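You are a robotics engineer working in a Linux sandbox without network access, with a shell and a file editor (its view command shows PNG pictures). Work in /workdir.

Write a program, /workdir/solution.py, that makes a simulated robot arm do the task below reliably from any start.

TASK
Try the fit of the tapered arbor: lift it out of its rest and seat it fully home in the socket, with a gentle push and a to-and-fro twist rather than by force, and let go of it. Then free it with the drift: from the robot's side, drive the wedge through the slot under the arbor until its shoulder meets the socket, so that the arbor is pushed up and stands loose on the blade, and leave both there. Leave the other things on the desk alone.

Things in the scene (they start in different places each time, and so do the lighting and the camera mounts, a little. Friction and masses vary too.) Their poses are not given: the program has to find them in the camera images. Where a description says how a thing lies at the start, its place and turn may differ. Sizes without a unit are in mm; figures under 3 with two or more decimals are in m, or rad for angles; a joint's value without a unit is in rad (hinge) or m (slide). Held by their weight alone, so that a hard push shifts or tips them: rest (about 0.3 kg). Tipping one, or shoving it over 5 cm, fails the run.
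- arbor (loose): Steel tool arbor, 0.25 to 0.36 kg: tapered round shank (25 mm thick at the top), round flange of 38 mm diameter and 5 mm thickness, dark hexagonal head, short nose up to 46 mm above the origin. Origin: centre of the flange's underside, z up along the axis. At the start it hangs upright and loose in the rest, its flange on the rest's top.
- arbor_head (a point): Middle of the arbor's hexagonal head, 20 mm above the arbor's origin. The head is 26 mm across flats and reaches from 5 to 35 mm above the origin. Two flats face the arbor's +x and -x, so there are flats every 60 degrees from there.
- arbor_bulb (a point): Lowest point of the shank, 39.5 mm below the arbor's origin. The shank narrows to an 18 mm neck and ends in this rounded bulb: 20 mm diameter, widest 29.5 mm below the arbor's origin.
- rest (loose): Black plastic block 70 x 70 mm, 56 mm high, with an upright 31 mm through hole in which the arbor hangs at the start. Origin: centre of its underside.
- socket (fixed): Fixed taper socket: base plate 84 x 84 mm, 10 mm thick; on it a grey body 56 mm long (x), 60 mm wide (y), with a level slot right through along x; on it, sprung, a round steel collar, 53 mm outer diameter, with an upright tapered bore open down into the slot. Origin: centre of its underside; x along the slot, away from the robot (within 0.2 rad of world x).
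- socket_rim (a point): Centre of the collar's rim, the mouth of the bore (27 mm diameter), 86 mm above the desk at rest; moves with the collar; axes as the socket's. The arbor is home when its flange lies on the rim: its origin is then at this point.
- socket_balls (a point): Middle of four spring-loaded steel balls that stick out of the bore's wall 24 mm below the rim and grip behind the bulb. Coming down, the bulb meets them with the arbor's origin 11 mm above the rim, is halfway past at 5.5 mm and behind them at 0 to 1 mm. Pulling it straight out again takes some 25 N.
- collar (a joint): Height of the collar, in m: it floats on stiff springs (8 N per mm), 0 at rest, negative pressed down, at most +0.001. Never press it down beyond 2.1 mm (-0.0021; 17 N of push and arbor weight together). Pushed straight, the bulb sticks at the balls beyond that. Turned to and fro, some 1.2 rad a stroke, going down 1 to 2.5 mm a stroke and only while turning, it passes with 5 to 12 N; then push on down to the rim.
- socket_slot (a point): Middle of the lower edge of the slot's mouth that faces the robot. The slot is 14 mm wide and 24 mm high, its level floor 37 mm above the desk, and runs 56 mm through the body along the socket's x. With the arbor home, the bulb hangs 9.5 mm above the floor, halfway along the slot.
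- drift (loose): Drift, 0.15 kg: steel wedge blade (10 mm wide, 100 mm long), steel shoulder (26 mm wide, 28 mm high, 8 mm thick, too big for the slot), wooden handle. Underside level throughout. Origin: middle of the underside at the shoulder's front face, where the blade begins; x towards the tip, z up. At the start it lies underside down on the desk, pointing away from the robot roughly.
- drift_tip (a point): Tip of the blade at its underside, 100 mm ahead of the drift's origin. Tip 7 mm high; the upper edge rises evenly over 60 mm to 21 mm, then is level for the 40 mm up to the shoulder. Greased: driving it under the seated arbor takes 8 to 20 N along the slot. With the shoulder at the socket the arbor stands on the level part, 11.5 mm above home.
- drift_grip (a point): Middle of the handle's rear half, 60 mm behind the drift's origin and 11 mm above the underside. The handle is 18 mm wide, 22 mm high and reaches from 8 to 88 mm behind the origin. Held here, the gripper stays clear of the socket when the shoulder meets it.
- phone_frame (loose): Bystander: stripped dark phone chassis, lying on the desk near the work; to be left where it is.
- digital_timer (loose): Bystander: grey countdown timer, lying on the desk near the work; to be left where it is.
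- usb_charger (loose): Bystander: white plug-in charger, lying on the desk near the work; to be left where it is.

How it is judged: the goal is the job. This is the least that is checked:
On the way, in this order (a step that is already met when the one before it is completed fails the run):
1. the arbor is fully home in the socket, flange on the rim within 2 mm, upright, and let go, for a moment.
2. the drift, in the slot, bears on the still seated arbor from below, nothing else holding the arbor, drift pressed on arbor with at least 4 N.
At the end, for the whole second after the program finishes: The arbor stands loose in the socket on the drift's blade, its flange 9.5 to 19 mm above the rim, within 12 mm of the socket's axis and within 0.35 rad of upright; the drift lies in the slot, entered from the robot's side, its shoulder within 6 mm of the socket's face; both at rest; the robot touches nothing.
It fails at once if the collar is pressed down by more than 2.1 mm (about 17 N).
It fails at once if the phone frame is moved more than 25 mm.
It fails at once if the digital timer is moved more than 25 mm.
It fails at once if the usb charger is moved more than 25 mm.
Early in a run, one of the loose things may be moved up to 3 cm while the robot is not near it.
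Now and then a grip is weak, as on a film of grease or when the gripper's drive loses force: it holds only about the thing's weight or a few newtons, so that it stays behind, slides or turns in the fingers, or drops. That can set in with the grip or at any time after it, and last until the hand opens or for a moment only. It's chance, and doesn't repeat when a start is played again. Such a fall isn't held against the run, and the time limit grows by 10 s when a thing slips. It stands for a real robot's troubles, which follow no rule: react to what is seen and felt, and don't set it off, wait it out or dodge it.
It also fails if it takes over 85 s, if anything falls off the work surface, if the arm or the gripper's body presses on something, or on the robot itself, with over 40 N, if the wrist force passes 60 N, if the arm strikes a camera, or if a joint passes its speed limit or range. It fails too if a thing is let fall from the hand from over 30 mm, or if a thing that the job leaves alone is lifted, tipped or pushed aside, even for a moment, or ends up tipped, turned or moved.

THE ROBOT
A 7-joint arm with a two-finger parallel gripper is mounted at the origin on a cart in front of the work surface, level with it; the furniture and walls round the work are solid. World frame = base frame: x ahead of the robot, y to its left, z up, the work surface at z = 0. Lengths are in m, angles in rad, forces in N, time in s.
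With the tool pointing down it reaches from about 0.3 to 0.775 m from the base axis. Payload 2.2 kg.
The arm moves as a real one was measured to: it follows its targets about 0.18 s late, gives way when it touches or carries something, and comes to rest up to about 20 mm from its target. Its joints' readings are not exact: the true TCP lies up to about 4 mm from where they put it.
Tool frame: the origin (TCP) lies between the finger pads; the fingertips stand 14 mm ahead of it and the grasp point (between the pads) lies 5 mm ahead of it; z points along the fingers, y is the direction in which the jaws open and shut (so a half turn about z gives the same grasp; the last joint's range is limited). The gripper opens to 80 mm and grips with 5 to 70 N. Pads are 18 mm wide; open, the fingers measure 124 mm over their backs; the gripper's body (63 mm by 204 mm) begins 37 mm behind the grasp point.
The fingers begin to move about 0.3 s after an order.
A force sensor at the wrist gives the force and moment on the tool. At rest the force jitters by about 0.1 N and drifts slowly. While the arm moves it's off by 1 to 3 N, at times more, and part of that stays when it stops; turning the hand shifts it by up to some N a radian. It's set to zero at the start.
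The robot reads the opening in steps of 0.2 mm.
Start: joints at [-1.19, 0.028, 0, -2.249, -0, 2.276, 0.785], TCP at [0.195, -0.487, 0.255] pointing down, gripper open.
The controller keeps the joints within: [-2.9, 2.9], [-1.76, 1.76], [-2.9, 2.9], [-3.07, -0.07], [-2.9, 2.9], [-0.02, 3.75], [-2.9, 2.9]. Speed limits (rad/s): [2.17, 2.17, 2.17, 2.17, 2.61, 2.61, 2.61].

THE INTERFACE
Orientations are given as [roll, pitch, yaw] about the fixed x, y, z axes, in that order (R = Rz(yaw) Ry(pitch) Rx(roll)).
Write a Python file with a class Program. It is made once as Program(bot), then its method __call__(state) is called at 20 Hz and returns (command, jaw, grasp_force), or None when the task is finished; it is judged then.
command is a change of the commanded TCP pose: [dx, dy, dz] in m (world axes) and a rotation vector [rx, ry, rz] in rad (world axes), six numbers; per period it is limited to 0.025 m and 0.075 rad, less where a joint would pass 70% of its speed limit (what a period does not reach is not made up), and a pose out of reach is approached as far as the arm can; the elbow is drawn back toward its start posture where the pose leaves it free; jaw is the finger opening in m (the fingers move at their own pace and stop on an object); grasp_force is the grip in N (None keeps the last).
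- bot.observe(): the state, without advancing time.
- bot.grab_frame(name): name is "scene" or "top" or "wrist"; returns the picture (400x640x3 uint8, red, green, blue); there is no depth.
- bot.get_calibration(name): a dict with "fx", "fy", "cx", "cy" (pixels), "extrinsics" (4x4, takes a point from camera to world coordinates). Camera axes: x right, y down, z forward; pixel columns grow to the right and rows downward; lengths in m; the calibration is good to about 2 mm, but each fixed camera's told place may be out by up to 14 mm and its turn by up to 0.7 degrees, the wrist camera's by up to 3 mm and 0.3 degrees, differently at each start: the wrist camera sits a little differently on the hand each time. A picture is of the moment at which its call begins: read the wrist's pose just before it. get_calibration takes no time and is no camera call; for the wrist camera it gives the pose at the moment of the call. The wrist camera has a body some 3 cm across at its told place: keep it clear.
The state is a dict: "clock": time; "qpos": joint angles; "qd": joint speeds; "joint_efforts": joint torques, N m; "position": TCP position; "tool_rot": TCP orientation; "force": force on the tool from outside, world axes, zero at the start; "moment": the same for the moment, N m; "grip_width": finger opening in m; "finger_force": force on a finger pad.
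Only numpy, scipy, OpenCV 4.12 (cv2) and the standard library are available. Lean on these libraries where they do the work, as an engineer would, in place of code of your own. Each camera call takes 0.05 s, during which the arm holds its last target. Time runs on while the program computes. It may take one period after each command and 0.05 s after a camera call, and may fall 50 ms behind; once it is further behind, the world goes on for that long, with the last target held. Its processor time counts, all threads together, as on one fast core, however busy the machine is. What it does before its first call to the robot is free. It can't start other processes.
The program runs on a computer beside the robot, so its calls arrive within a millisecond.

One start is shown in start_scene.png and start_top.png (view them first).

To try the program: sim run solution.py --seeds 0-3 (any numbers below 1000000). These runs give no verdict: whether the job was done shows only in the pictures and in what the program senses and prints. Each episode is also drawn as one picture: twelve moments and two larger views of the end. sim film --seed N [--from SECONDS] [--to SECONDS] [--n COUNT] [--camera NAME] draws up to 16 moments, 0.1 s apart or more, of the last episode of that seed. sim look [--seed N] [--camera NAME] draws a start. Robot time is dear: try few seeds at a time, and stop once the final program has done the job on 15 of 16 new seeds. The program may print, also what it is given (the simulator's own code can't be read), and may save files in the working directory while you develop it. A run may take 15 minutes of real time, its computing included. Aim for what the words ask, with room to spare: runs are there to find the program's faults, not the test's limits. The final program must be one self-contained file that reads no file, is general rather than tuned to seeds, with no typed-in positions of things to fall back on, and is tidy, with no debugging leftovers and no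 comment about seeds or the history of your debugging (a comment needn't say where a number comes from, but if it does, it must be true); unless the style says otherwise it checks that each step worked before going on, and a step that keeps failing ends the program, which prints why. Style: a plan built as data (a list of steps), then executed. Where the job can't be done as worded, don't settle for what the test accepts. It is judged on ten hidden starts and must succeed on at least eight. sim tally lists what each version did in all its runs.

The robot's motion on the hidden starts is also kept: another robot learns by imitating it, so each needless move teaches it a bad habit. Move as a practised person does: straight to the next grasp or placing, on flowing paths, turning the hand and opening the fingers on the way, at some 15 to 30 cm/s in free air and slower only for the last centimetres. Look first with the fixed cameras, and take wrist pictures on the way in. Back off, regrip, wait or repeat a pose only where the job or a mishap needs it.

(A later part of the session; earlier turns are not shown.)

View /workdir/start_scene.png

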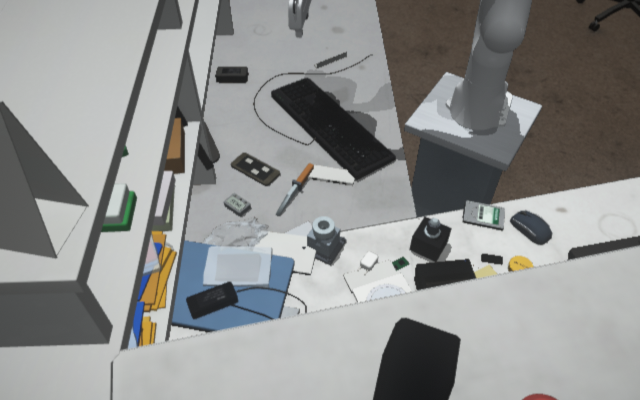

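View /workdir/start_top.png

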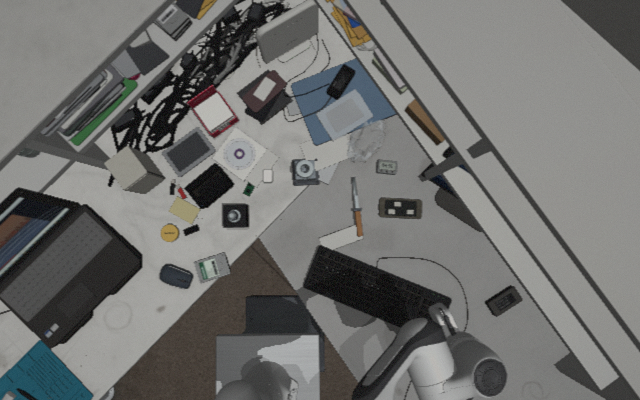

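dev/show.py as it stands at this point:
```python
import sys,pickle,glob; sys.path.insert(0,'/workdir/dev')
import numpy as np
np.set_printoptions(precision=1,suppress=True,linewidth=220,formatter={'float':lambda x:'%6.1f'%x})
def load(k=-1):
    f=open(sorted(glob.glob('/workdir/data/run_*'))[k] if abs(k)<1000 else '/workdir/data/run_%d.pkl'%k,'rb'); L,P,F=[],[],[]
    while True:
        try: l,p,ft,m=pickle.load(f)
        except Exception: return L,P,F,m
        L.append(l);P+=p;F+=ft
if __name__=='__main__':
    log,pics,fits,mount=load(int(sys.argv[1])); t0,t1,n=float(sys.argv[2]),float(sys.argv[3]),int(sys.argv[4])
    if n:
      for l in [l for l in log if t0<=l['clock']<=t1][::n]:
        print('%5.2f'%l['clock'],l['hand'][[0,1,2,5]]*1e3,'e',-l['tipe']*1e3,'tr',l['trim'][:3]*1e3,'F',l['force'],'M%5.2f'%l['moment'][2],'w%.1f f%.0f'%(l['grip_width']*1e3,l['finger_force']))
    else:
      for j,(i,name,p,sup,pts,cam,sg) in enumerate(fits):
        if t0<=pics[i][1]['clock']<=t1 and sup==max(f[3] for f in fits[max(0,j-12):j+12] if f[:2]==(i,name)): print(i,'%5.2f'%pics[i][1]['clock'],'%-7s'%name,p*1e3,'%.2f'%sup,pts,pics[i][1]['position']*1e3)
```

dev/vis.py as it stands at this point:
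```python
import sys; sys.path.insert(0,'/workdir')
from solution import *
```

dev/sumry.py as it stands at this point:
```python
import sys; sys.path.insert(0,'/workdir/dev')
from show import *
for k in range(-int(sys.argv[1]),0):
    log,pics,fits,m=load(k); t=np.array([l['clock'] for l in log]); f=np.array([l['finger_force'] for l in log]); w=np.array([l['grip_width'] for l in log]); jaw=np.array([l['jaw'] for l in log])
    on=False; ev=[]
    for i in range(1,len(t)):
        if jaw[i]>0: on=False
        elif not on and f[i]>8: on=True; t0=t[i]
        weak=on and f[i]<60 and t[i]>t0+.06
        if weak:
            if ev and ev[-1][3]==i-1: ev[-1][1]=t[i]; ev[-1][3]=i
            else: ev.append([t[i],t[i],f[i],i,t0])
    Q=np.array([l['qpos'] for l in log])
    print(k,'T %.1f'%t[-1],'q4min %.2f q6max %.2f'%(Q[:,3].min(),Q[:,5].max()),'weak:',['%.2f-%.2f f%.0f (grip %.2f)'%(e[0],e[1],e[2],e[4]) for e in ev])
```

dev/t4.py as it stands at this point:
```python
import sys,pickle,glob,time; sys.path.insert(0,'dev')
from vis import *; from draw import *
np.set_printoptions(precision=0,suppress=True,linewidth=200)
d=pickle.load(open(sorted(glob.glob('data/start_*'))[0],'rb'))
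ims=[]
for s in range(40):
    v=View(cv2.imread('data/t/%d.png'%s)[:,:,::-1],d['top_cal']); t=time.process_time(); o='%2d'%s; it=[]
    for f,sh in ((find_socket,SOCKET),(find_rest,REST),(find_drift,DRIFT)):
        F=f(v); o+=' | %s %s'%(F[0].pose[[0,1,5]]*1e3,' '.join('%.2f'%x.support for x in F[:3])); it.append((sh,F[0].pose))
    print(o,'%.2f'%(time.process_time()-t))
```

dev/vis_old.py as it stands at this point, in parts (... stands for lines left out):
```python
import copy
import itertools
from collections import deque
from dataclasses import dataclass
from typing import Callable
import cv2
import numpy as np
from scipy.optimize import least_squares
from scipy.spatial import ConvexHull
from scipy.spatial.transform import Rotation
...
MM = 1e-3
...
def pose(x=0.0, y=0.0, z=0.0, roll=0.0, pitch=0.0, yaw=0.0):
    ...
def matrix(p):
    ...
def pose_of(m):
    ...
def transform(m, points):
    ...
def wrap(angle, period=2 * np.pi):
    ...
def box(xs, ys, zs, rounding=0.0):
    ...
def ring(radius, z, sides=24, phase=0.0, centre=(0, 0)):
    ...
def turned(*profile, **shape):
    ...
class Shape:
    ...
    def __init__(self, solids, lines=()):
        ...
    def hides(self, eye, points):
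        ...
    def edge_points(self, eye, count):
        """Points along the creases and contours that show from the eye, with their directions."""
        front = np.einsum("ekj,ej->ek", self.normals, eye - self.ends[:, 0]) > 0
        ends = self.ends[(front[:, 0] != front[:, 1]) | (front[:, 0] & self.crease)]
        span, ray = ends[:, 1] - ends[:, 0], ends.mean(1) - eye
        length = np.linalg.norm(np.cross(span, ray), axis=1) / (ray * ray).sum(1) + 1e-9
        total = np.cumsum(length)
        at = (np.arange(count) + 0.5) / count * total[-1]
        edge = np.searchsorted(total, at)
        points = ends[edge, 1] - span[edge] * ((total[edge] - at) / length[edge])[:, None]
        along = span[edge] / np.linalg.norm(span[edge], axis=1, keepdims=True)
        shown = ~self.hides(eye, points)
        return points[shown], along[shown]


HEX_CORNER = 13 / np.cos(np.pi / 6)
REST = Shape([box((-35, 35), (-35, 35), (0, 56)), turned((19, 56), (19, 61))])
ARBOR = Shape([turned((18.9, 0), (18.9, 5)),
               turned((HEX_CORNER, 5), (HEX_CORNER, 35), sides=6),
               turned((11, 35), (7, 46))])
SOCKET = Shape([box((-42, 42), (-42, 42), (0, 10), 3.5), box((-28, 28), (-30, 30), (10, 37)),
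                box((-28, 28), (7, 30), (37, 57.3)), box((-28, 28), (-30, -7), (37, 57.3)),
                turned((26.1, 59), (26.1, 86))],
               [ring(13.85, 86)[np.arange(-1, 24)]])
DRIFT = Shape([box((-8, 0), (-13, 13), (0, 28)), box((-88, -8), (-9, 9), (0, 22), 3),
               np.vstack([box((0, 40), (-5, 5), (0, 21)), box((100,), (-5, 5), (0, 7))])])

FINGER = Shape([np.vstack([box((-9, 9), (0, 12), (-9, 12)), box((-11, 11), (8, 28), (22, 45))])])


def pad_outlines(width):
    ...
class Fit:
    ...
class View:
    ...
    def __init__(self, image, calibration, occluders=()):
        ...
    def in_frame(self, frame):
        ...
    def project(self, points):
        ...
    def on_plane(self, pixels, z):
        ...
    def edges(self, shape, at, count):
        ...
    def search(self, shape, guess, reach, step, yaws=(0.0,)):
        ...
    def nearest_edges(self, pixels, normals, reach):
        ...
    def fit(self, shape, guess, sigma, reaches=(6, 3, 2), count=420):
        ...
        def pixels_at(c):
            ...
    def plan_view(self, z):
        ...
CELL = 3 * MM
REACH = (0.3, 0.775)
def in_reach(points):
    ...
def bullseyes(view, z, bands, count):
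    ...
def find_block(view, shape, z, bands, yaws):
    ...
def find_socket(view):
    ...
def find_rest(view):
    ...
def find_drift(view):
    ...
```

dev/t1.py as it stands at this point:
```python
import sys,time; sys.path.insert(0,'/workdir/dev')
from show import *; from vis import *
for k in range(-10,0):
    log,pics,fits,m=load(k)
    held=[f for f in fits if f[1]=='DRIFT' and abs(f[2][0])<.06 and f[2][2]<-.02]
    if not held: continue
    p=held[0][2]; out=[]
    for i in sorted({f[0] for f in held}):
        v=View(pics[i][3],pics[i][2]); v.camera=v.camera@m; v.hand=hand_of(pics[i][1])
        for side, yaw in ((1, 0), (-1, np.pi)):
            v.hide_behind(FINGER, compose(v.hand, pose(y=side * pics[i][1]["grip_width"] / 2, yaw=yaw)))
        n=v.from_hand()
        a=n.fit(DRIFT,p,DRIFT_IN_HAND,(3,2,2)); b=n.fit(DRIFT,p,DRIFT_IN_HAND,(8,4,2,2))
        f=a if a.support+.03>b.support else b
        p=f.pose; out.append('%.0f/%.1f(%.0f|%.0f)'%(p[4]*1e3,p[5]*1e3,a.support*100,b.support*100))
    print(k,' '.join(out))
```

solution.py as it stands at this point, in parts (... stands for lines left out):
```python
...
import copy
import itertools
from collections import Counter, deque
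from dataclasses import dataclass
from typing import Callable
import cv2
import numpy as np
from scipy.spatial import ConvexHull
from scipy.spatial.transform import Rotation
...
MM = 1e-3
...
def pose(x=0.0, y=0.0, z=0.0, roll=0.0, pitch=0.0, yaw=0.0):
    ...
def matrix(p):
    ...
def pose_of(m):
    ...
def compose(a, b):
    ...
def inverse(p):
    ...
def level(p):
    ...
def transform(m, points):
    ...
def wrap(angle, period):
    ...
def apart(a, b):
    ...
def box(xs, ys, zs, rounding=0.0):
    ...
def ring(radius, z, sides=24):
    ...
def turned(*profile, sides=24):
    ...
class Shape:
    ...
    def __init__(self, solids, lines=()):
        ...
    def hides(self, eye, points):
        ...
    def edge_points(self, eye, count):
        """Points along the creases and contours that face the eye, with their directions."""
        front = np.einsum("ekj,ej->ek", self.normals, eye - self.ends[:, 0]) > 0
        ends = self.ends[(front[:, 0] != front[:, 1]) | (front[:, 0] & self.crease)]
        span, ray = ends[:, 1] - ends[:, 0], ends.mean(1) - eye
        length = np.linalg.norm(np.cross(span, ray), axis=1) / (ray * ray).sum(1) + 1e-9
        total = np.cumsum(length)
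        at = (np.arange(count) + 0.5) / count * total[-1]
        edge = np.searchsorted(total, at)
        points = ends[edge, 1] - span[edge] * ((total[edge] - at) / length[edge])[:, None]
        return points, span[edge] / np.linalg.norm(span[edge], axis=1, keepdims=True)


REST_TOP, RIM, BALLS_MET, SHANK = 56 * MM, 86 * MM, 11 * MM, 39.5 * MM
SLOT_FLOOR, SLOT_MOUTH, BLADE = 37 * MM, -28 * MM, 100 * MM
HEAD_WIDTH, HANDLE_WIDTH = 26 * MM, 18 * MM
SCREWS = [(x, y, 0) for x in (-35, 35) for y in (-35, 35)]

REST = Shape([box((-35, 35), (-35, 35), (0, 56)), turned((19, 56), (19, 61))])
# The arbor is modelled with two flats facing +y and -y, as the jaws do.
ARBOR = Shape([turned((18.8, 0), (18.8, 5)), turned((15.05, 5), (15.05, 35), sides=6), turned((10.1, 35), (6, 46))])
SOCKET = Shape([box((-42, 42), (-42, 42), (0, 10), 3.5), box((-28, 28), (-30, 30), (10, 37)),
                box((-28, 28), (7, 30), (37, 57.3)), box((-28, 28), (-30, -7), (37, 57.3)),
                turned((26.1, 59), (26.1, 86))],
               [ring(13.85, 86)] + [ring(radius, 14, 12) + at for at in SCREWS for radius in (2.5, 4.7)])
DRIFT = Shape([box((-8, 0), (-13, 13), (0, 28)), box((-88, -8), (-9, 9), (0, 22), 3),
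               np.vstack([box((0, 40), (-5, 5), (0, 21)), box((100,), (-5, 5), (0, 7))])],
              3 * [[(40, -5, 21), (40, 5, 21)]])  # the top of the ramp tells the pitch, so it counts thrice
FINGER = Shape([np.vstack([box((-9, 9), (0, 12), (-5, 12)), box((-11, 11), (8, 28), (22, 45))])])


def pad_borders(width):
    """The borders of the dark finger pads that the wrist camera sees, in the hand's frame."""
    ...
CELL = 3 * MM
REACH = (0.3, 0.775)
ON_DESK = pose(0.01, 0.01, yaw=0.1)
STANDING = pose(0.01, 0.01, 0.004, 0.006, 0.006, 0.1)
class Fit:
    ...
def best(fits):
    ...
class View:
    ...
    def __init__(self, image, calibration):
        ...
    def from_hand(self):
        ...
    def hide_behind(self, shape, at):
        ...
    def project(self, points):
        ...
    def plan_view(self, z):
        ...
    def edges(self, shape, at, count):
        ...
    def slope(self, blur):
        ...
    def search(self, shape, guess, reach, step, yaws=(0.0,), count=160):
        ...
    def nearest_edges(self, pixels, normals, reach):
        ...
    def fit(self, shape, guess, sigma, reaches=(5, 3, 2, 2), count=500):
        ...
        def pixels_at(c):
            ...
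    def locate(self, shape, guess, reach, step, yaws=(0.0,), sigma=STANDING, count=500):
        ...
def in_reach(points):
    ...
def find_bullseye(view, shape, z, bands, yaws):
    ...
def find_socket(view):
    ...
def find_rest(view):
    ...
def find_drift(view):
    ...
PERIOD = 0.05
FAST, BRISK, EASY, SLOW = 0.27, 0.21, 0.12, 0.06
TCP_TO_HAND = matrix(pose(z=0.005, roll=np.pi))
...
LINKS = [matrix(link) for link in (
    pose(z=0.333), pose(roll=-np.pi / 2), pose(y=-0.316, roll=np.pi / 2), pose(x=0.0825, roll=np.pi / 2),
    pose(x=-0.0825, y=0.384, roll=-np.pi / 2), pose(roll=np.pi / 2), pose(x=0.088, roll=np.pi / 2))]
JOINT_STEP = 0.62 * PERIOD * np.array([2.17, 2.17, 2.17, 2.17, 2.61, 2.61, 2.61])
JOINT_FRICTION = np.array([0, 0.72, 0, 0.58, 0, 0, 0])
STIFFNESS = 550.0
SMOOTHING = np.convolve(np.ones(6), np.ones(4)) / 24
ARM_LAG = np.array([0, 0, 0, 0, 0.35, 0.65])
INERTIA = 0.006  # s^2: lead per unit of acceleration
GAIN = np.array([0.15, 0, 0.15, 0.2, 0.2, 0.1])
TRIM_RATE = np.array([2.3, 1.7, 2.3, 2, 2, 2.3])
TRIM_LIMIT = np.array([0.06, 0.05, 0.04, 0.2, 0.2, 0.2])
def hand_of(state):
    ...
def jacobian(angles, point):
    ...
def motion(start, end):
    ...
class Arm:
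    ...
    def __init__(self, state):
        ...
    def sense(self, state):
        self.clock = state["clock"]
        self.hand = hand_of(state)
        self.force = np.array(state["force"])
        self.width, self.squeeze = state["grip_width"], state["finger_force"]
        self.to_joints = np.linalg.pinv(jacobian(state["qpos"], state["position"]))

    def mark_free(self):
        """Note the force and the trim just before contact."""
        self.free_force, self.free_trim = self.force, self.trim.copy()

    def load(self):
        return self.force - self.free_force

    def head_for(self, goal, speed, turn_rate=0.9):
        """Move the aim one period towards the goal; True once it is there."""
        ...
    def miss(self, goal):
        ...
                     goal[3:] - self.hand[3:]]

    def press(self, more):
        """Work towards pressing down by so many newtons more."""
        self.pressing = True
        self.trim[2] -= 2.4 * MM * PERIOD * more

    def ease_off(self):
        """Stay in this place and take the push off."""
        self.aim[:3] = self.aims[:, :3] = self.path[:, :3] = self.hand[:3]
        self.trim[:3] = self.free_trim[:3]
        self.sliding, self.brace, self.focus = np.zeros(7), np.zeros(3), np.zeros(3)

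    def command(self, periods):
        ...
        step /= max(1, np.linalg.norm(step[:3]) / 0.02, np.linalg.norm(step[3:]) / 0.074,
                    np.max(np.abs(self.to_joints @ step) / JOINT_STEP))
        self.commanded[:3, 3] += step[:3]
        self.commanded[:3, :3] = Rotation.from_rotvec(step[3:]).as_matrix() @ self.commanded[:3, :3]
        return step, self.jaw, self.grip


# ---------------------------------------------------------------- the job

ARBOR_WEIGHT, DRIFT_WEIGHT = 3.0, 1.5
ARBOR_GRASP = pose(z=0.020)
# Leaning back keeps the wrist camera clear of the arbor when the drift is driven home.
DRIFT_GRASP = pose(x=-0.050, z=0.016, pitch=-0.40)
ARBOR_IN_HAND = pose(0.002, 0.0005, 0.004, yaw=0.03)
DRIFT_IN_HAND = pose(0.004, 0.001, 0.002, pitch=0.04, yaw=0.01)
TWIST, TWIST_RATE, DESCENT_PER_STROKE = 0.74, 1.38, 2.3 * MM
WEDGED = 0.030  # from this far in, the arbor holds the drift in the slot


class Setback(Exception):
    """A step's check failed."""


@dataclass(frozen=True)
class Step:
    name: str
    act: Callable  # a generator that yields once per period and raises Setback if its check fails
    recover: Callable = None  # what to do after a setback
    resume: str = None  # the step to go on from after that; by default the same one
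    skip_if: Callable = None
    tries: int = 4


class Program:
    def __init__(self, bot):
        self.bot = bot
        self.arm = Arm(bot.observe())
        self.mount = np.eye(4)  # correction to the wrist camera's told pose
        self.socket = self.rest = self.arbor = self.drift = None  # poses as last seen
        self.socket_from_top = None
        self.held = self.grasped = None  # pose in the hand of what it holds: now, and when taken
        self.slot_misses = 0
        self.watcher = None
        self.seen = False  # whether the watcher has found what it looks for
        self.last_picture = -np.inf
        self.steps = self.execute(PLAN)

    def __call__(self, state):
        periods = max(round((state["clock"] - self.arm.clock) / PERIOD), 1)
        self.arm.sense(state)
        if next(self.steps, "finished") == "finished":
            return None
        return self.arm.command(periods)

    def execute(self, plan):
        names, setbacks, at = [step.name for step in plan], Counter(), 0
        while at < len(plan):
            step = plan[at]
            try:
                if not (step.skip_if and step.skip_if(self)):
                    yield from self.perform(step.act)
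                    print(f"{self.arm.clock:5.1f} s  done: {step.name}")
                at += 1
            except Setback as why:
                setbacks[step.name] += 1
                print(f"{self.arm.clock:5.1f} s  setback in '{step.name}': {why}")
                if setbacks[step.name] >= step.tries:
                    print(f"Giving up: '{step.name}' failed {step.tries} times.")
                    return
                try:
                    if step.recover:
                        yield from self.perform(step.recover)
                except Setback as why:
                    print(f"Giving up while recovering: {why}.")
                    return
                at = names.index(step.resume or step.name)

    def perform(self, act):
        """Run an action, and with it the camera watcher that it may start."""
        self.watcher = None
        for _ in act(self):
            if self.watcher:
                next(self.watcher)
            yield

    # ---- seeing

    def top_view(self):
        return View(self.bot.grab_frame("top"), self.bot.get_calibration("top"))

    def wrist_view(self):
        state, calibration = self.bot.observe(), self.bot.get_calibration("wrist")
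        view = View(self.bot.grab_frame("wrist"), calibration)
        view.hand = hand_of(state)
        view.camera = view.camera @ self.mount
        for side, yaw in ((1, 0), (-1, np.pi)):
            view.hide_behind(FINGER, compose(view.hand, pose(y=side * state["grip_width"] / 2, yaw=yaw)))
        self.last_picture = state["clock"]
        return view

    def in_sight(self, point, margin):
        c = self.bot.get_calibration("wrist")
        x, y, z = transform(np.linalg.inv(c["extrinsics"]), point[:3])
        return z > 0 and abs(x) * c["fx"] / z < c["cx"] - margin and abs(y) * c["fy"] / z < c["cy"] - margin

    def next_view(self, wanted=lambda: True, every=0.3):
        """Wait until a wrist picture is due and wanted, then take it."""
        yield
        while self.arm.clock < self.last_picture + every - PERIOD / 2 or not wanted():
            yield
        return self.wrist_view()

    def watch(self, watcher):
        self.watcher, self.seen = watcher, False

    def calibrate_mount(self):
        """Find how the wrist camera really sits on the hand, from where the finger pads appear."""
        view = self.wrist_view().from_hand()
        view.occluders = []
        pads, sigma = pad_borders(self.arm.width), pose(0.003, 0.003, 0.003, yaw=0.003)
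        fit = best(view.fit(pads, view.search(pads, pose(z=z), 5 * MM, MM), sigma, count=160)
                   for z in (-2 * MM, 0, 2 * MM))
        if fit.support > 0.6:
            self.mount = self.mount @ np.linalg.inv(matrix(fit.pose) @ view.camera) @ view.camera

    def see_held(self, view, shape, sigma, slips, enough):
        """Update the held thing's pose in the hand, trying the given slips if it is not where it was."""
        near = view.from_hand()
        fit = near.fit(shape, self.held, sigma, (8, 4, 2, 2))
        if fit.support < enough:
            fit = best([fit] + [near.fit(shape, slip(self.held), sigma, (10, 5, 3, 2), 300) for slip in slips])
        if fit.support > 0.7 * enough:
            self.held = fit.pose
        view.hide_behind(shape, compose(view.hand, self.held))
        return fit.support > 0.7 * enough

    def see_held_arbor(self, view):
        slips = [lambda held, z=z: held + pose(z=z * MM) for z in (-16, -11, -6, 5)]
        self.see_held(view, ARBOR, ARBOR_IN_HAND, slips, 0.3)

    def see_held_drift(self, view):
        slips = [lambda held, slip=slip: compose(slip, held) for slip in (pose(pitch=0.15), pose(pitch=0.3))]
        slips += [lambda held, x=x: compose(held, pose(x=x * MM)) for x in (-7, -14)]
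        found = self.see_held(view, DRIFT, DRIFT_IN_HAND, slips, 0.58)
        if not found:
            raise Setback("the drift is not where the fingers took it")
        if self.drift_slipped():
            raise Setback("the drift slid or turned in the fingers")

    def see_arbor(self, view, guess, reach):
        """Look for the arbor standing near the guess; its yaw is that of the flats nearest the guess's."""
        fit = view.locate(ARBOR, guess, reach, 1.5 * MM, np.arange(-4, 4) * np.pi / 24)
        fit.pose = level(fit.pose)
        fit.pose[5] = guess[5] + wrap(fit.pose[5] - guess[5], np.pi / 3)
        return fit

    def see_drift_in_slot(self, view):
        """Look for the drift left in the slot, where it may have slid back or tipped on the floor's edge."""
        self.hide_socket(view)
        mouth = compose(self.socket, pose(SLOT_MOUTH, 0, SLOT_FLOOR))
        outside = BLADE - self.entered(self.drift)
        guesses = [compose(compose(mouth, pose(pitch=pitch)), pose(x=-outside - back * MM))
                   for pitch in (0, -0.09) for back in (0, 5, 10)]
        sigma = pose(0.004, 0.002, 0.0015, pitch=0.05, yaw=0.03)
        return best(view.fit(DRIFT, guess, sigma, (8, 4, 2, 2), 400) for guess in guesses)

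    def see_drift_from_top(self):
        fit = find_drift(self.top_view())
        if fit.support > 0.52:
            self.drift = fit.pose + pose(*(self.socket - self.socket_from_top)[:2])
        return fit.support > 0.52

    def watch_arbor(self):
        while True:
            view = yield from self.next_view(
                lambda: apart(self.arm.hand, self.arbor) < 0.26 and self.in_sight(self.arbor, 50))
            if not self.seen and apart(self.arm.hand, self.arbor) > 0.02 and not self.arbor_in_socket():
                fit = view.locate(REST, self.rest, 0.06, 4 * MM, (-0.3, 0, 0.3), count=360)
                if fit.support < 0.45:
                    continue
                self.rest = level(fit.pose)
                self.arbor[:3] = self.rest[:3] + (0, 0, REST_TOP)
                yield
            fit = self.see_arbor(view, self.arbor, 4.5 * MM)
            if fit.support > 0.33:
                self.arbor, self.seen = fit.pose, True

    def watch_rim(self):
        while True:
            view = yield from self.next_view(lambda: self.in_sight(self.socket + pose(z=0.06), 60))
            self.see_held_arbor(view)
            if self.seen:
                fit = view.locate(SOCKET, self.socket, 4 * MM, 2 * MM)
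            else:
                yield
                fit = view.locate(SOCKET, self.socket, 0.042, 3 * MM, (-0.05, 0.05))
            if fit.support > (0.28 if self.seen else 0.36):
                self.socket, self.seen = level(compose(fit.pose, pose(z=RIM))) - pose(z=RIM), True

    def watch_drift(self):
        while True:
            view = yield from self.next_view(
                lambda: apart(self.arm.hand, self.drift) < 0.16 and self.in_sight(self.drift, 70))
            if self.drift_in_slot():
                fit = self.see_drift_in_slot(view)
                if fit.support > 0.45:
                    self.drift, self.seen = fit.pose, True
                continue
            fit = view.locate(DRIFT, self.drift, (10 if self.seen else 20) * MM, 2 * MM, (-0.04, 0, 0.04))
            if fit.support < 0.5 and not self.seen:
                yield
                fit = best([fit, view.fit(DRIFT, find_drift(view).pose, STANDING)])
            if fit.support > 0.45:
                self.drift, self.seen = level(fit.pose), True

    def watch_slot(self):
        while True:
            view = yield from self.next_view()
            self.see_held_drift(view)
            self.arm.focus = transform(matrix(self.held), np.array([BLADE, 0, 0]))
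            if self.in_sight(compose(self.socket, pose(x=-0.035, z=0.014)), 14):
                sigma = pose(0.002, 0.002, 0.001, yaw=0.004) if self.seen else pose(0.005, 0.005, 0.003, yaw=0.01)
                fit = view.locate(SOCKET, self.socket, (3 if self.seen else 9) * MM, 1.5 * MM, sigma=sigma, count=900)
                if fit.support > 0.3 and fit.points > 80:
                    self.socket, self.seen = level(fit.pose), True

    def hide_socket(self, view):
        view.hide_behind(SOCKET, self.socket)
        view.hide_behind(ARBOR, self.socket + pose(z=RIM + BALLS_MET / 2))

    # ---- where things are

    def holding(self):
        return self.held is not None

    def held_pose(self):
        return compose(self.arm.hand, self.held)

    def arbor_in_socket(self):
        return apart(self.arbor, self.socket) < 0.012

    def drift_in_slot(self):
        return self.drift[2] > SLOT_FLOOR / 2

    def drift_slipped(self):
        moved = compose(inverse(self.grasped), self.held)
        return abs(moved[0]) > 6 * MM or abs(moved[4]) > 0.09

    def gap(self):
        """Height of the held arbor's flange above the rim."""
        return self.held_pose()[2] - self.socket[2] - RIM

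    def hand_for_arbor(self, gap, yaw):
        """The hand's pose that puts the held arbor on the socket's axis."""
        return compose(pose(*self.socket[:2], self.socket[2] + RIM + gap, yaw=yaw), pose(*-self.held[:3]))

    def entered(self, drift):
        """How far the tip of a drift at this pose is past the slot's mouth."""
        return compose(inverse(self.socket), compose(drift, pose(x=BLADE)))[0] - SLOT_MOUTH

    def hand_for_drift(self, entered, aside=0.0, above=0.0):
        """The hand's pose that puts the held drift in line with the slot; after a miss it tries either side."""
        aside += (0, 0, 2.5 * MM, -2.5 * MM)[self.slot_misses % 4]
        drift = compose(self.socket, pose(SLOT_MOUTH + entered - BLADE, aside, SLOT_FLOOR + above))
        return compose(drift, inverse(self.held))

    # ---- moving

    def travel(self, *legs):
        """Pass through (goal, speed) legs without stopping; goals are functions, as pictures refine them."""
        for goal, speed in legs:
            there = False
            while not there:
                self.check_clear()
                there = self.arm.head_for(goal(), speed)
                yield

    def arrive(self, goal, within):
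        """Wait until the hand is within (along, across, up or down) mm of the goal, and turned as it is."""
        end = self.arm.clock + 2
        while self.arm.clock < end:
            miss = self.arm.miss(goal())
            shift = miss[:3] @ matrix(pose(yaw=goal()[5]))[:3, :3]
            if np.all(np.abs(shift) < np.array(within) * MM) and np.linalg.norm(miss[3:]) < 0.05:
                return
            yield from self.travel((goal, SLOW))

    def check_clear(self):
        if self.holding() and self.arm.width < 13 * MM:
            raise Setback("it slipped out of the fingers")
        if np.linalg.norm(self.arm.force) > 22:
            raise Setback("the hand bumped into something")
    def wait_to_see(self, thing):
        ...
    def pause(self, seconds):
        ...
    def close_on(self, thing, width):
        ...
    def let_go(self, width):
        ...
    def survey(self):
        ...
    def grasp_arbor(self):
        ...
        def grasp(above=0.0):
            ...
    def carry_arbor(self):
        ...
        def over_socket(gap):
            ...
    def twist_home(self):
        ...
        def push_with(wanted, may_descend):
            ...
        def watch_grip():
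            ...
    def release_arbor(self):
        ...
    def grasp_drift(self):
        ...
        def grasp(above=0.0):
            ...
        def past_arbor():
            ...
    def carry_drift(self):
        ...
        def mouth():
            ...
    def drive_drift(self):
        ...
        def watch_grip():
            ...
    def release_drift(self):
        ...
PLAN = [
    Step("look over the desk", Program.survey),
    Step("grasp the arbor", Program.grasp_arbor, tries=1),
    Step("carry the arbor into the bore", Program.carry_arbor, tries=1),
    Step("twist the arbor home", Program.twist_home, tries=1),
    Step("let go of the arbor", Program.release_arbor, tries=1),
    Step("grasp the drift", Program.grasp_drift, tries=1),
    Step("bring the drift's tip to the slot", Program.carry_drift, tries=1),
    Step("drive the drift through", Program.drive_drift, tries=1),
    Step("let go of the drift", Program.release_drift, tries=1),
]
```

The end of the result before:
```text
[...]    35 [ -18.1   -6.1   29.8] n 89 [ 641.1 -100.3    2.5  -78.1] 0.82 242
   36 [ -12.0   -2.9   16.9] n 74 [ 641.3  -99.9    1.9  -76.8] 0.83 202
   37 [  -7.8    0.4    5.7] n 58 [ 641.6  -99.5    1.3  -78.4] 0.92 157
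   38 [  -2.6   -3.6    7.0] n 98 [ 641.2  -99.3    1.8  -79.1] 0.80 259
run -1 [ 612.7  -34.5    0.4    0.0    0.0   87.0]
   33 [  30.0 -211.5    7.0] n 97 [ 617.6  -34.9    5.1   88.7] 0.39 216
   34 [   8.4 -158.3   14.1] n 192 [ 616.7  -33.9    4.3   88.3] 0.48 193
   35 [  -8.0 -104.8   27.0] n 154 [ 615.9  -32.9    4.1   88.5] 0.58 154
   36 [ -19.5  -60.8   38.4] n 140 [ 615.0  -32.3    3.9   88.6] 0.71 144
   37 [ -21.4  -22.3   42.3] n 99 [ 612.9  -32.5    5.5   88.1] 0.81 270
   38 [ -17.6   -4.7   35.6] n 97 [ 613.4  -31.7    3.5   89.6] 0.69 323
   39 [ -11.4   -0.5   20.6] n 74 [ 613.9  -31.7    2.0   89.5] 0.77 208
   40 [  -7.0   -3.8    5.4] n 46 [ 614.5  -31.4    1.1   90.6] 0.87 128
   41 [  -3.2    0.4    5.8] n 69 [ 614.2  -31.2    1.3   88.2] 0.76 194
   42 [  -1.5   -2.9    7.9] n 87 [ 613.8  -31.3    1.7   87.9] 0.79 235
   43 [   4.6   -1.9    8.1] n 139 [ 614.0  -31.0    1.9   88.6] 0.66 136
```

```bash
cd /workdir && python3 - <<'E'
s=open('solution.py').read()
s=s.replace("""(0, 7))])],
              3 * [[(40, -5, 21), (40, 5, 21)]])  # the top of the ramp tells the pitch, so it counts thrice""","""(0, 7))])])""")
open('solution.py','w').write(s)
E
cat > dev/t1.py <<'E'
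import sys,time; sys.path.insert(0,'/workdir/dev')
from show import *; from vis import *
for k in range(-10,0):
    log,pics,fits,m=load(k)
    held=[f for f in fits if f[1]=='DRIFT' and abs(f[2][0])<.06 and f[2][2]<-.02]
    if not held: continue
    p=held[0][2].copy(); out=[]
    for j,i in enumerate(sorted({f[0] for f in held})):
        v=View(pics[i][3],pics[i][2]); v.camera=v.camera@m; v.hand=hand_of(pics[i][1])
        for side, yaw in ((1, 0), (-1, np.pi)):
            v.hide_behind(FINGER, compose(v.hand, pose(y=side * pics[i][1]["grip_width"] / 2, yaw=yaw)))
        n=v.from_hand()
        if j==0:
            l=[l for l in log if l['clock']<pics[i][1]['clock'] and l['finger_force']<30][-1]
            p[4]=-l['hand'][4]
            f=n.fit(DRIFT,p,pose(.004,.001,.002,yaw=.01),(8,4,2,2))
        else: f=n.fit(DRIFT,p,pose(.004,0,.002,pitch=.04),(8,4,2,2))
        p=f.pose; out.append('%.0f/%.1f/%.1f(%.0f)'%(p[4]*1e3,p[0]*1e3,p[2]*1e3,f.support*100))
        if j==0: out.append('yaw %.1f'%(p[5]*1e3))
    print(k,' '.join(out))
E
python3 dev/t1.py
```

```text
-10 521/31.2/-36.0(68) yaw -8.5 517/31.2/-36.2(73) 517/31.1/-36.1(77) 515/31.2/-36.2(75) 517/31.2/-36.1(71) 517/31.2/-35.9(72) 517/31.2/-36.0(72) 517/31.2/-36.0(72) 517/31.2/-36.0(72) 517/31.2/-36.0(72) 517/31.2/-36.0(72) 517/31.2/-36.0(72)
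-9 402/39.3/-31.9(66) yaw 0.6 445/37.0/-34.5(71) 446/36.9/-34.6(76) 445/36.9/-34.7(77) 446/36.9/-34.7(77) 445/37.0/-34.6(75) 445/37.0/-34.5(75) 445/37.0/-34.5(76) 446/37.0/-34.5(75) 446/37.0/-34.5(75) 446/37.0/-34.5(76) 446/37.0/-34.5(76) 445/37.0/-34.5(76) 445/37.0/-34.5(74) 445/37.0/-34.5(73) 444/37.1/-34.5(73) 445/37.0/-34.5(73) 439/37.2/-34.3(69) 432/37.4/-34.0(70) 430/37.5/-33.9(63) 451/36.7/-34.7(38)
-7 404/40.2/-31.8(70) yaw -4.5 404/40.2/-31.8(72) 406/40.2/-31.7(65) 406/40.2/-31.8(69) 405/40.2/-31.7(69) 404/40.3/-31.5(68) 406/40.3/-31.5(62) 405/40.3/-31.5(65) 404/40.3/-31.3(66) 404/40.4/-31.2(65) 405/40.3/-31.3(67) 404/40.4/-31.3(67) 409/40.2/-31.6(71) 412/40.1/-31.9(75) 399/40.4/-31.2(73) 395/40.6/-31.5(65) 420/39.7/-32.3(48) 411/40.0/-32.0(47) 419/39.7/-32.5(47)
-6 404/40.4/-33.2(66) yaw 1.1 403/40.4/-33.2(64) 403/40.4/-33.1(63) 404/40.4/-33.0(66) 404/40.5/-32.9(62) 404/40.5/-33.0(66) 403/40.5/-33.0(61) 403/40.6/-32.9(62) 399/40.6/-32.9(61) 401/40.6/-32.9(63) 403/40.4/-32.9(62) 403/40.6/-32.9(65) 401/40.6/-32.8(64) 391/40.7/-32.4(61) 384/41.0/-32.2(67) 377/41.5/-32.6(38) 365/41.8/-32.6(41)
-5 402/39.1/-30.7(69) yaw 1.6 396/39.3/-30.6(78) 396/39.2/-30.7(77) 393/39.2/-30.7(78) 395/39.3/-30.7(76) 394/39.3/-30.7(75) 393/39.3/-30.6(77) 395/39.3/-30.6(77) 394/39.3/-30.6(76) 394/39.3/-30.6(77) 393/39.4/-30.5(79) 393/39.3/-30.5(80) 392/39.3/-30.5(79) 393/39.3/-30.5(77) 393/39.3/-30.5(76) 392/39.4/-30.5(74) 388/39.5/-30.3(69) 374/39.9/-29.9(73) 390/39.4/-30.3(61) 399/39.2/-30.8(51) 403/39.1/-31.0(47)
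-4 405/38.9/-34.5(69) yaw -1.3 402/39.0/-34.5(67) 401/39.1/-34.5(69) 402/39.0/-34.4(69) 403/39.0/-34.4(70) 403/39.1/-34.3(68) 404/39.1/-34.3(70) 402/39.1/-34.2(67) 401/39.2/-34.2(70) 401/39.2/-34.2(72) 401/39.2/-34.1(71) 403/39.2/-34.1(69) 402/39.2/-34.1(66) 397/39.2/-34.0(61) 402/39.1/-34.2(63) 386/39.6/-33.5(60) 379/39.9/-33.1(59) 385/38.9/-33.8(40) 377/39.1/-33.5(44) 395/39.1/-33.9(39)
-3 408/36.6/-34.9(67) yaw 3.3 432/35.5/-35.9(65) 431/35.6/-35.9(75) 430/35.6/-36.0(74) 432/35.5/-36.0(70) 432/35.6/-35.9(71) 430/35.6/-36.0(72) 429/35.6/-36.0(67) 429/35.6/-36.0(66) 430/35.5/-36.0(68) 431/35.5/-36.0(68) 429/35.6/-35.8(65) 427/35.7/-35.8(66) 419/35.7/-35.7(60) 433/35.4/-36.1(47) 440/35.2/-36.3(38)
-2 405/38.8/-34.1(72) yaw -0.3 405/38.8/-34.1(75) 405/38.8/-34.1(73) 404/38.8/-34.0(74) 404/38.9/-34.0(71) 403/38.9/-34.0(72) 403/38.9/-33.9(75) 402/39.0/-33.8(75) 402/39.0/-33.7(72) 403/39.0/-33.8(71) 403/39.0/-33.7(70) 403/39.0/-33.7(71)
-1 405/38.4/-33.5(66) yaw -1.3 400/38.6/-33.2(79) 400/38.6/-33.3(79) 396/38.7/-33.3(75) 393/38.8/-33.4(76) 395/38.8/-33.3(71) 395/38.8/-33.2(70) 396/38.8/-33.3(63) 396/38.8/-33.2(64) 396/38.8/-33.2(71) 394/38.8/-33.2(70) 393/38.9/-33.2(69) 394/38.8/-33.2(65) 393/38.8/-33.3(68) 394/38.8/-33.0(65) 386/38.9/-32.9(72) 382/38.8/-32.2(61) 382/38.8/-32.3(61) 392/38.6/-32.9(48)
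```

```bash
cd /workdir && python3 dev/sumry.py 10; cat > dev/t4.py <<'E'
import sys,time; sys.path.insert(0,'/workdir/dev')
from show import *; from vis import *
for k in range(-int(sys.argv[1]),0):
    log,pics,fits,m=load(k)
    a=[j for j,f in enumerate(fits) if f[1]=='ARBOR' and abs(f[6][2]-.005)<1e-9]
    for j in a:
        A,S=fits[j],fits[j+1]; print(k,'gap %.2f'%((A[2][2]-S[2][2]-RIM)*1e3),'xy',(A[2]-S[2])[:2]*1e3,'%.2f %.2f'%(A[3],S[3]), S[2][2]*1e3)
n,st,c,im=pics[-1]
print((np.linalg.inv(matrix(hand_of(st)))@np.array(c['extrinsics']))*[1,1,1,1e3], c['fx'])
E
python3 dev/t4.py 10
```

```text
-10 T 26.5 q4min -2.73 q6max 3.53 weak: []
-9 T 27.2 q4min -2.74 q6max 3.44 weak: ['6.95-6.95 f25 (grip 5.05)', '19.20-19.60 f28 (grip 19.00)']
-8 T 18.4 q4min -2.77 q6max 2.71 weak: []
-7 T 26.2 q4min -2.75 q6max 3.52 weak: []
-6 T 32.6 q4min -2.70 q6max 3.40 weak: []
-5 T 28.0 q4min -2.76 q6max 3.44 weak: []
-4 T 25.3 q4min -2.76 q6max 3.43 weak: []
-3 T 24.0 q4min -2.73 q6max 3.30 weak: ['17.41-17.56 f21 (grip 17.21)']
-2 T 21.9 q4min -2.76 q6max 3.48 weak: []
-1 T 26.2 q4min -2.83 q6max 3.46 weak: []
-9 gap -1.39 xy [  -0.6    0.5] 0.28 0.42 0.6664037134302407
-7 gap -0.20 xy [  -0.6    0.2] 0.61 0.36 -0.4773730669659083
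-6 gap -0.10 xy [  -0.0    0.8] 0.33 0.27 -0.009095316239925502
-5 gap -0.27 xy [  -0.3    0.7] 0.57 0.38 -0.29547417452429453
-4 gap 0.16 xy [  -0.3    0.6] 0.58 0.31 -0.7343310412352014
-3 gap 0.85 xy [   0.1    0.2] 0.55 0.31 -1.1262495862537034
-2 gap 0.52 xy [  -0.2    0.4] 0.55 0.51 -0.5047220612181385
-1 gap -0.69 xy [  -0.6    1.5] 0.52 0.33 0.3566561817911517
[[   0.0   -0.9   -0.4   77.5]
 [  -1.0   -0.0    0.0   19.0]
 [  -0.0    0.4   -0.9   83.6]
 [   0.0    0.0    0.0 1000.0]] 289.95035283125554
```

```bash
cd /workdir && cp solution.py dev/v8.py && python3 - <<'E'
s=open('solution.py').read()
def rep(a,b,n=1):
    global s
    assert s.count(a)==n,(s.count(a),a)
    s=s.replace(a,b)

rep('''    def mark_free(self):
        """Note the force and the trim just before contact."""
        self.free_force, self.free_trim = self.force, self.trim.copy()
''','''    def mark_free(self, weight=0.0):
        """Note the force and the trim just before contact; weight is that of a thing about to be taken."""
        self.free_force, self.free_trim = self.force - (0, 0, weight), self.trim.copy()
''')
rep('''    def ease_off(self):
''','''    def halt(self):
        """Drop the rest of the path, and take the push off if the hand bears on something."""
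        self.aim = self.path[0].copy()
        self.aims[:] = self.aim
        if np.linalg.norm(self.load()) > 5:
            self.ease_off()

    def ease_off(self):
''')
i=s.index('# ---------------------------------------------------------------- the job')
s=s[:i]+'''# ---------------------------------------------------------------- the job

ARBOR_WEIGHT, DRIFT_WEIGHT = 3.0, 1.5
ARBOR_GRASP = pose(z=0.020)
# Leaning back keeps the wrist camera clear of the arbor when the drift is driven home.
DRIFT_GRASP = pose(x=-0.050, z=0.016, pitch=-0.40)
ARBOR_IN_HAND = pose(0.002, 0.0005, 0.004, yaw=0.03)
DRIFT_IN_HAND = pose(0.004, 0, 0.002, pitch=0.04)
TWIST, TWIST_RATE, DESCENT_PER_STROKE = 0.74, 1.38, 2.3 * MM
IN_BORE = BALLS_MET + 9 * MM  # with the flange below this height, the bore holds the arbor
WEDGED = 0.033  # from this far in, the arbor holds the drift in the slot


class Setback(Exception):
    """A step's check failed."""


@dataclass(frozen=True)
class Step:
    name: str
    act: Callable  # a generator that yields once per period and raises Setback if its check fails
    recover: Callable = None  # what to do after a setback
    resume: str = None  # the step to go on from after that; by default the same one
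    skip_if: Callable = None
    tries: int = 4


class Program:
    def __init__(self, bot):
        self.bot = bot
        self.arm = Arm(bot.observe())
        self.mount = np.eye(4)  # correction to the wrist camera's told pose
        self.socket = self.rest = self.arbor = self.drift = None  # poses as last seen
        self.socket_from_top = None
        self.held = self.grasped = None  # pose in the hand of what it holds: now, and when taken
        self.drift_lies_flat = True
        self.slot_misses = 0
        self.watcher = None
        self.seen = False  # whether the watcher has found what it looks for
        self.last_picture = -np.inf
        self.steps = self.execute(PLAN)

    def __call__(self, state):
        periods = max(round((state["clock"] - self.arm.clock) / PERIOD), 1)
        self.arm.sense(state)
        if next(self.steps, "finished") == "finished":
            return None
        return self.arm.command(periods)

    def execute(self, plan):
        names, setbacks, at = [step.name for step in plan], Counter(), 0
        while at < len(plan):
            step = plan[at]
            try:
                if not (step.skip_if and step.skip_if(self)):
                    yield from self.perform(step.act)
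                    print(f"{self.arm.clock:5.1f} s  done: {step.name}")
                at += 1
            except Setback as why:
                setbacks[step.name] += 1
                print(f"{self.arm.clock:5.1f} s  setback in '{step.name}': {why}")
                if setbacks[step.name] >= step.tries:
                    print(f"Giving up: '{step.name}' failed {step.tries} times.")
                    return
                self.arm.halt()
                try:
                    if step.recover:
                        yield from self.perform(step.recover)
                except Setback as why:
                    print(f"Giving up: while recovering, {why}.")
                    return
                at = names.index(step.resume or step.name)

    def perform(self, act):
        """Run an action, and with it the camera watcher that it may start."""
        self.watcher = None
        for _ in act(self):
            if self.watcher:
                next(self.watcher)
            yield

    # ---- seeing

    def top_view(self):
        return View(self.bot.grab_frame("top"), self.bot.get_calibration("top"))

    def wrist_view(self):
        state, calibration = self.bot.observe(), self.bot.get_calibration("wrist")
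        view = View(self.bot.grab_frame("wrist"), calibration)
        view.hand = hand_of(state)
        view.camera = view.camera @ self.mount
        for side, yaw in ((1, 0), (-1, np.pi)):
            view.hide_behind(FINGER, compose(view.hand, pose(y=side * state["grip_width"] / 2, yaw=yaw)))
        self.last_picture = state["clock"]
        return view

    def in_sight(self, point, margin):
        c = self.bot.get_calibration("wrist")
        x, y, z = transform(np.linalg.inv(c["extrinsics"]), point[:3])
        return z > 0 and abs(x) * c["fx"] / z < c["cx"] - margin and abs(y) * c["fy"] / z < c["cy"] - margin

    def next_view(self, wanted=lambda: True, every=0.3):
        """Wait until a wrist picture is due and wanted, then take it."""
        yield
        while self.arm.clock < self.last_picture + every - PERIOD / 2 or not wanted():
            yield
        return self.wrist_view()

    def watch(self, watcher):
        self.watcher, self.seen = watcher, False

    def calibrate_mount(self):
        """Find how the wrist camera really sits on the hand, from where the finger pads appear."""
        view = self.wrist_view().from_hand()
        view.occluders = []
        pads, sigma = pad_borders(self.arm.width), pose(0.003, 0.003, 0.003, yaw=0.003)
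        fit = best(view.fit(pads, view.search(pads, pose(z=z), 5 * MM, MM), sigma, count=160)
                   for z in (-2 * MM, 0, 2 * MM))
        if fit.support > 0.6:
            self.mount = self.mount @ np.linalg.inv(matrix(fit.pose) @ view.camera) @ view.camera

    def hide_socket(self, view):
        view.hide_behind(SOCKET, self.socket)
        view.hide_behind(ARBOR, self.socket + pose(z=RIM + BALLS_MET / 2))

    def see_held(self, view, shape, sigma, slipped, enough):
        """Update the held thing's pose in the hand, trying the slipped poses if it is not where it was."""
        near = view.from_hand()
        fit = near.fit(shape, self.held, sigma, (8, 4, 2, 2))
        if fit.support < enough:
            fit = best([fit] + [near.fit(shape, guess, sigma, (10, 5, 3, 2), 300) for guess in slipped])
        if fit.support > 0.65 * enough:
            self.held = fit.pose
        view.hide_behind(shape, compose(view.hand, self.held))
        return fit.support > 0.65 * enough

    def see_held_arbor(self, view):
        slipped = [self.held + pose(z=z * MM) for z in (-16, -11, -6, 5)]
        self.see_held(view, ARBOR, ARBOR_IN_HAND, slipped, 0.3)

    def see_held_drift(self, view):
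        slipped = [compose(pose(pitch=pitch), self.held) for pitch in (-0.1, 0.1, 0.2, 0.3, 0.45)]
        slipped += [compose(self.held, pose(x=x * MM)) for x in (-6, -12, -18)]
        if not self.see_held(view, DRIFT, DRIFT_IN_HAND, slipped, 0.55):
            raise Setback("the drift is not where the fingers took it")

    def see_arbor_in_bore(self, view):
        """Look for the arbor left in the bore, where it leans on its bulb unless it is home."""
        bulb = pose(*self.socket[:2], self.arbor[2] - BULB)
        leans = [(0, 0)] + [(0.1 * np.cos(a), 0.1 * np.sin(a)) for a in np.arange(6) * np.pi / 3]
        guesses = [compose(bulb + pose(roll=roll, pitch=pitch), pose(z=BULB, yaw=self.arbor[5] + turn))
                   for roll, pitch in leans for turn in (-0.35, 0, 0.35)]
        sigma = pose(0.002, 0.002, 0.003, 0.05, 0.05, 0.15)
        fit = best(view.fit(ARBOR, guess, sigma, (12, 7, 3), 120) for guess in guesses)
        return view.fit(ARBOR, fit.pose, sigma, (4, 2, 2))

    def see_drift_in_slot(self, view):
        """Look for the drift left in the slot, where it may have slid back or tipped on the floor's edge."""
        self.hide_socket(view)
        mouth = compose(self.socket, pose(SLOT_MOUTH, 0, SLOT_FLOOR))
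        outside = BLADE - self.entered(self.drift)
        guesses = [compose(compose(mouth, pose(pitch=pitch)), pose(x=-outside - back * MM))
                   for pitch in (0, -0.09) for back in (0, 5, 10)]
        sigma = pose(0.004, 0.002, 0.0015, pitch=0.05, yaw=0.03)
        return best(view.fit(DRIFT, guess, sigma, (8, 4, 2, 2), 400) for guess in guesses)

    def see_drift_from_top(self):
        fit = find_drift(self.top_view())
        if fit.support > 0.52:
            self.drift = fit.pose + pose(*(self.socket - self.socket_from_top)[:2])

    def watch_arbor(self):
        while True:
            view = yield from self.next_view(
                lambda: apart(self.arm.hand, self.arbor) < 0.26 and self.in_sight(self.arbor, 50))
            if self.arbor_in_socket():
                fit = self.see_arbor_in_bore(view)
            else:
                if not self.seen and apart(self.arm.hand, self.arbor) > 0.02:
                    fit = view.locate(REST, self.rest, 0.06, 4 * MM, (-0.3, 0, 0.3), count=360)
                    if fit.support < 0.45:
                        continue
                    self.rest = level(fit.pose)
                    self.arbor[:3] = self.rest[:3] + (0, 0, REST_TOP)
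                    yield
                fit = view.locate(ARBOR, self.arbor, 4.5 * MM, 1.5 * MM, np.arange(-4, 4) * np.pi / 24)
                fit.pose = level(fit.pose)
            if fit.support > 0.33:
                # Of the three pairs of flats, keep to the one nearest the last.
                turn = fit.pose[5] - self.arbor[5]
                self.arbor, self.seen = compose(fit.pose, pose(yaw=wrap(turn, np.pi / 3) - turn)), True

    def watch_rim(self):
        while True:
            view = yield from self.next_view(lambda: self.in_sight(self.socket + pose(z=0.06), 60))
            self.see_held_arbor(view)
            if self.seen:
                fit = view.locate(SOCKET, self.socket, 4 * MM, 2 * MM)
            else:
                yield
                fit = view.locate(SOCKET, self.socket, 0.042, 3 * MM, (-0.05, 0.05))
            if fit.support > (0.28 if self.seen else 0.36):
                self.socket, self.seen = level(compose(fit.pose, pose(z=RIM))) - pose(z=RIM), True

    def watch_drift(self):
        sigma = STANDING if self.drift_lies_flat else STANDING + pose(z=0.004, pitch=0.05)
        while True:
            view = yield from self.next_view(
                lambda: apart(self.arm.hand, self.drift) < 0.16 and self.in_sight(self.drift, 70))
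            if self.drift_in_slot():
                fit = self.see_drift_in_slot(view)
            else:
                reach = (10 if self.seen else 20) * MM
                fit = view.locate(DRIFT, self.drift, reach, 2 * MM, (-0.04, 0, 0.04), sigma)
                if fit.support < 0.5 and not self.seen:
                    yield
                    fit = best([fit, view.fit(DRIFT, find_drift(view).pose, sigma)])
                fit.pose[3:5] *= (0, not self.drift_lies_flat)
            if fit.support > 0.45:
                self.drift, self.seen = fit.pose, True

    def watch_slot(self):
        """Follow the drift in the hand and, until the tip is in, the socket."""
        while True:
            view = yield from self.next_view()
            entering = not self.in_slot(self.held_pose(), 0.005)
            if not entering:
                self.hide_socket(view)
            self.see_held_drift(view)
            slid, *_, drooped, _ = np.abs(compose(inverse(self.grasped), self.held) + self.pivot_shift())
            # Part way in it cannot be let go, but the slot's floor carries the tip.
            if slid > 6 * MM or drooped > 0.1 and (entering or self.in_slot(self.held_pose())):
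                raise Setback("the drift slid or turned in the fingers")
            if entering and self.in_sight(compose(self.socket, pose(x=-0.042, z=0.005)), 20):
                sigma = pose(0.002, 0.002, 0.001, yaw=0.003) if self.seen else pose(0.005, 0.005, 0.003, yaw=0.01)
                fit = view.locate(SOCKET, self.socket, (3 if self.seen else 9) * MM, 1.5 * MM, sigma=sigma, count=1500)
                if fit.support > 0.3 and fit.points > (70 if self.seen else 130):
                    self.socket, self.seen = level(fit.pose), True

    # ---- where things are

    def holding(self):
        return self.held is not None and self.arm.width > 10 * MM

    def held_pose(self):
        return compose(self.arm.hand, self.held)

    def arbor_in_socket(self):
        return apart(self.arbor, self.socket) < 0.012

    def gap(self):
        """Height of the held arbor's flange above the rim."""
        return self.held_pose()[2] - self.socket[2] - RIM

    def hand_for_arbor(self, gap, yaw):
        """The hand's pose that puts the held arbor on the socket's axis."""
        arbor = pose(*self.socket[:2], self.socket[2] + RIM + gap, yaw=yaw)
        return compose(arbor, inverse(self.held * (1, 1, 1, 0, 1, 0)))

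    def tip(self, drift):
        """Where the tip of a drift at this pose is: past the slot's mouth, to its left, above its floor."""
        return compose(inverse(self.socket), compose(drift, pose(x=BLADE)))[:3] - (SLOT_MOUTH, 0, SLOT_FLOOR)

    def entered(self, drift):
        return self.tip(drift)[0]

    def in_slot(self, drift, depth=WEDGED):
        entered, aside, above = self.tip(drift)
        return entered > depth and abs(aside) < 0.012 and abs(above) < 0.02

    def drift_in_slot(self):
        return self.in_slot(self.drift, WEDGED / 2)

    def hand_for_drift(self, entered, aside=0.0, above=0.0):
        """The hand's pose that puts the held drift in line with the slot; after misses it tries either side."""
        aside += (0, 0, 2.5 * MM, -2.5 * MM)[self.slot_misses % 4]
        drift = compose(self.socket, pose(SLOT_MOUTH + entered - BLADE, aside, SLOT_FLOOR + above))
        return compose(drift, inverse(self.held))
'''
open('/workdir/dev/part1.py','w').write(s)
E
```

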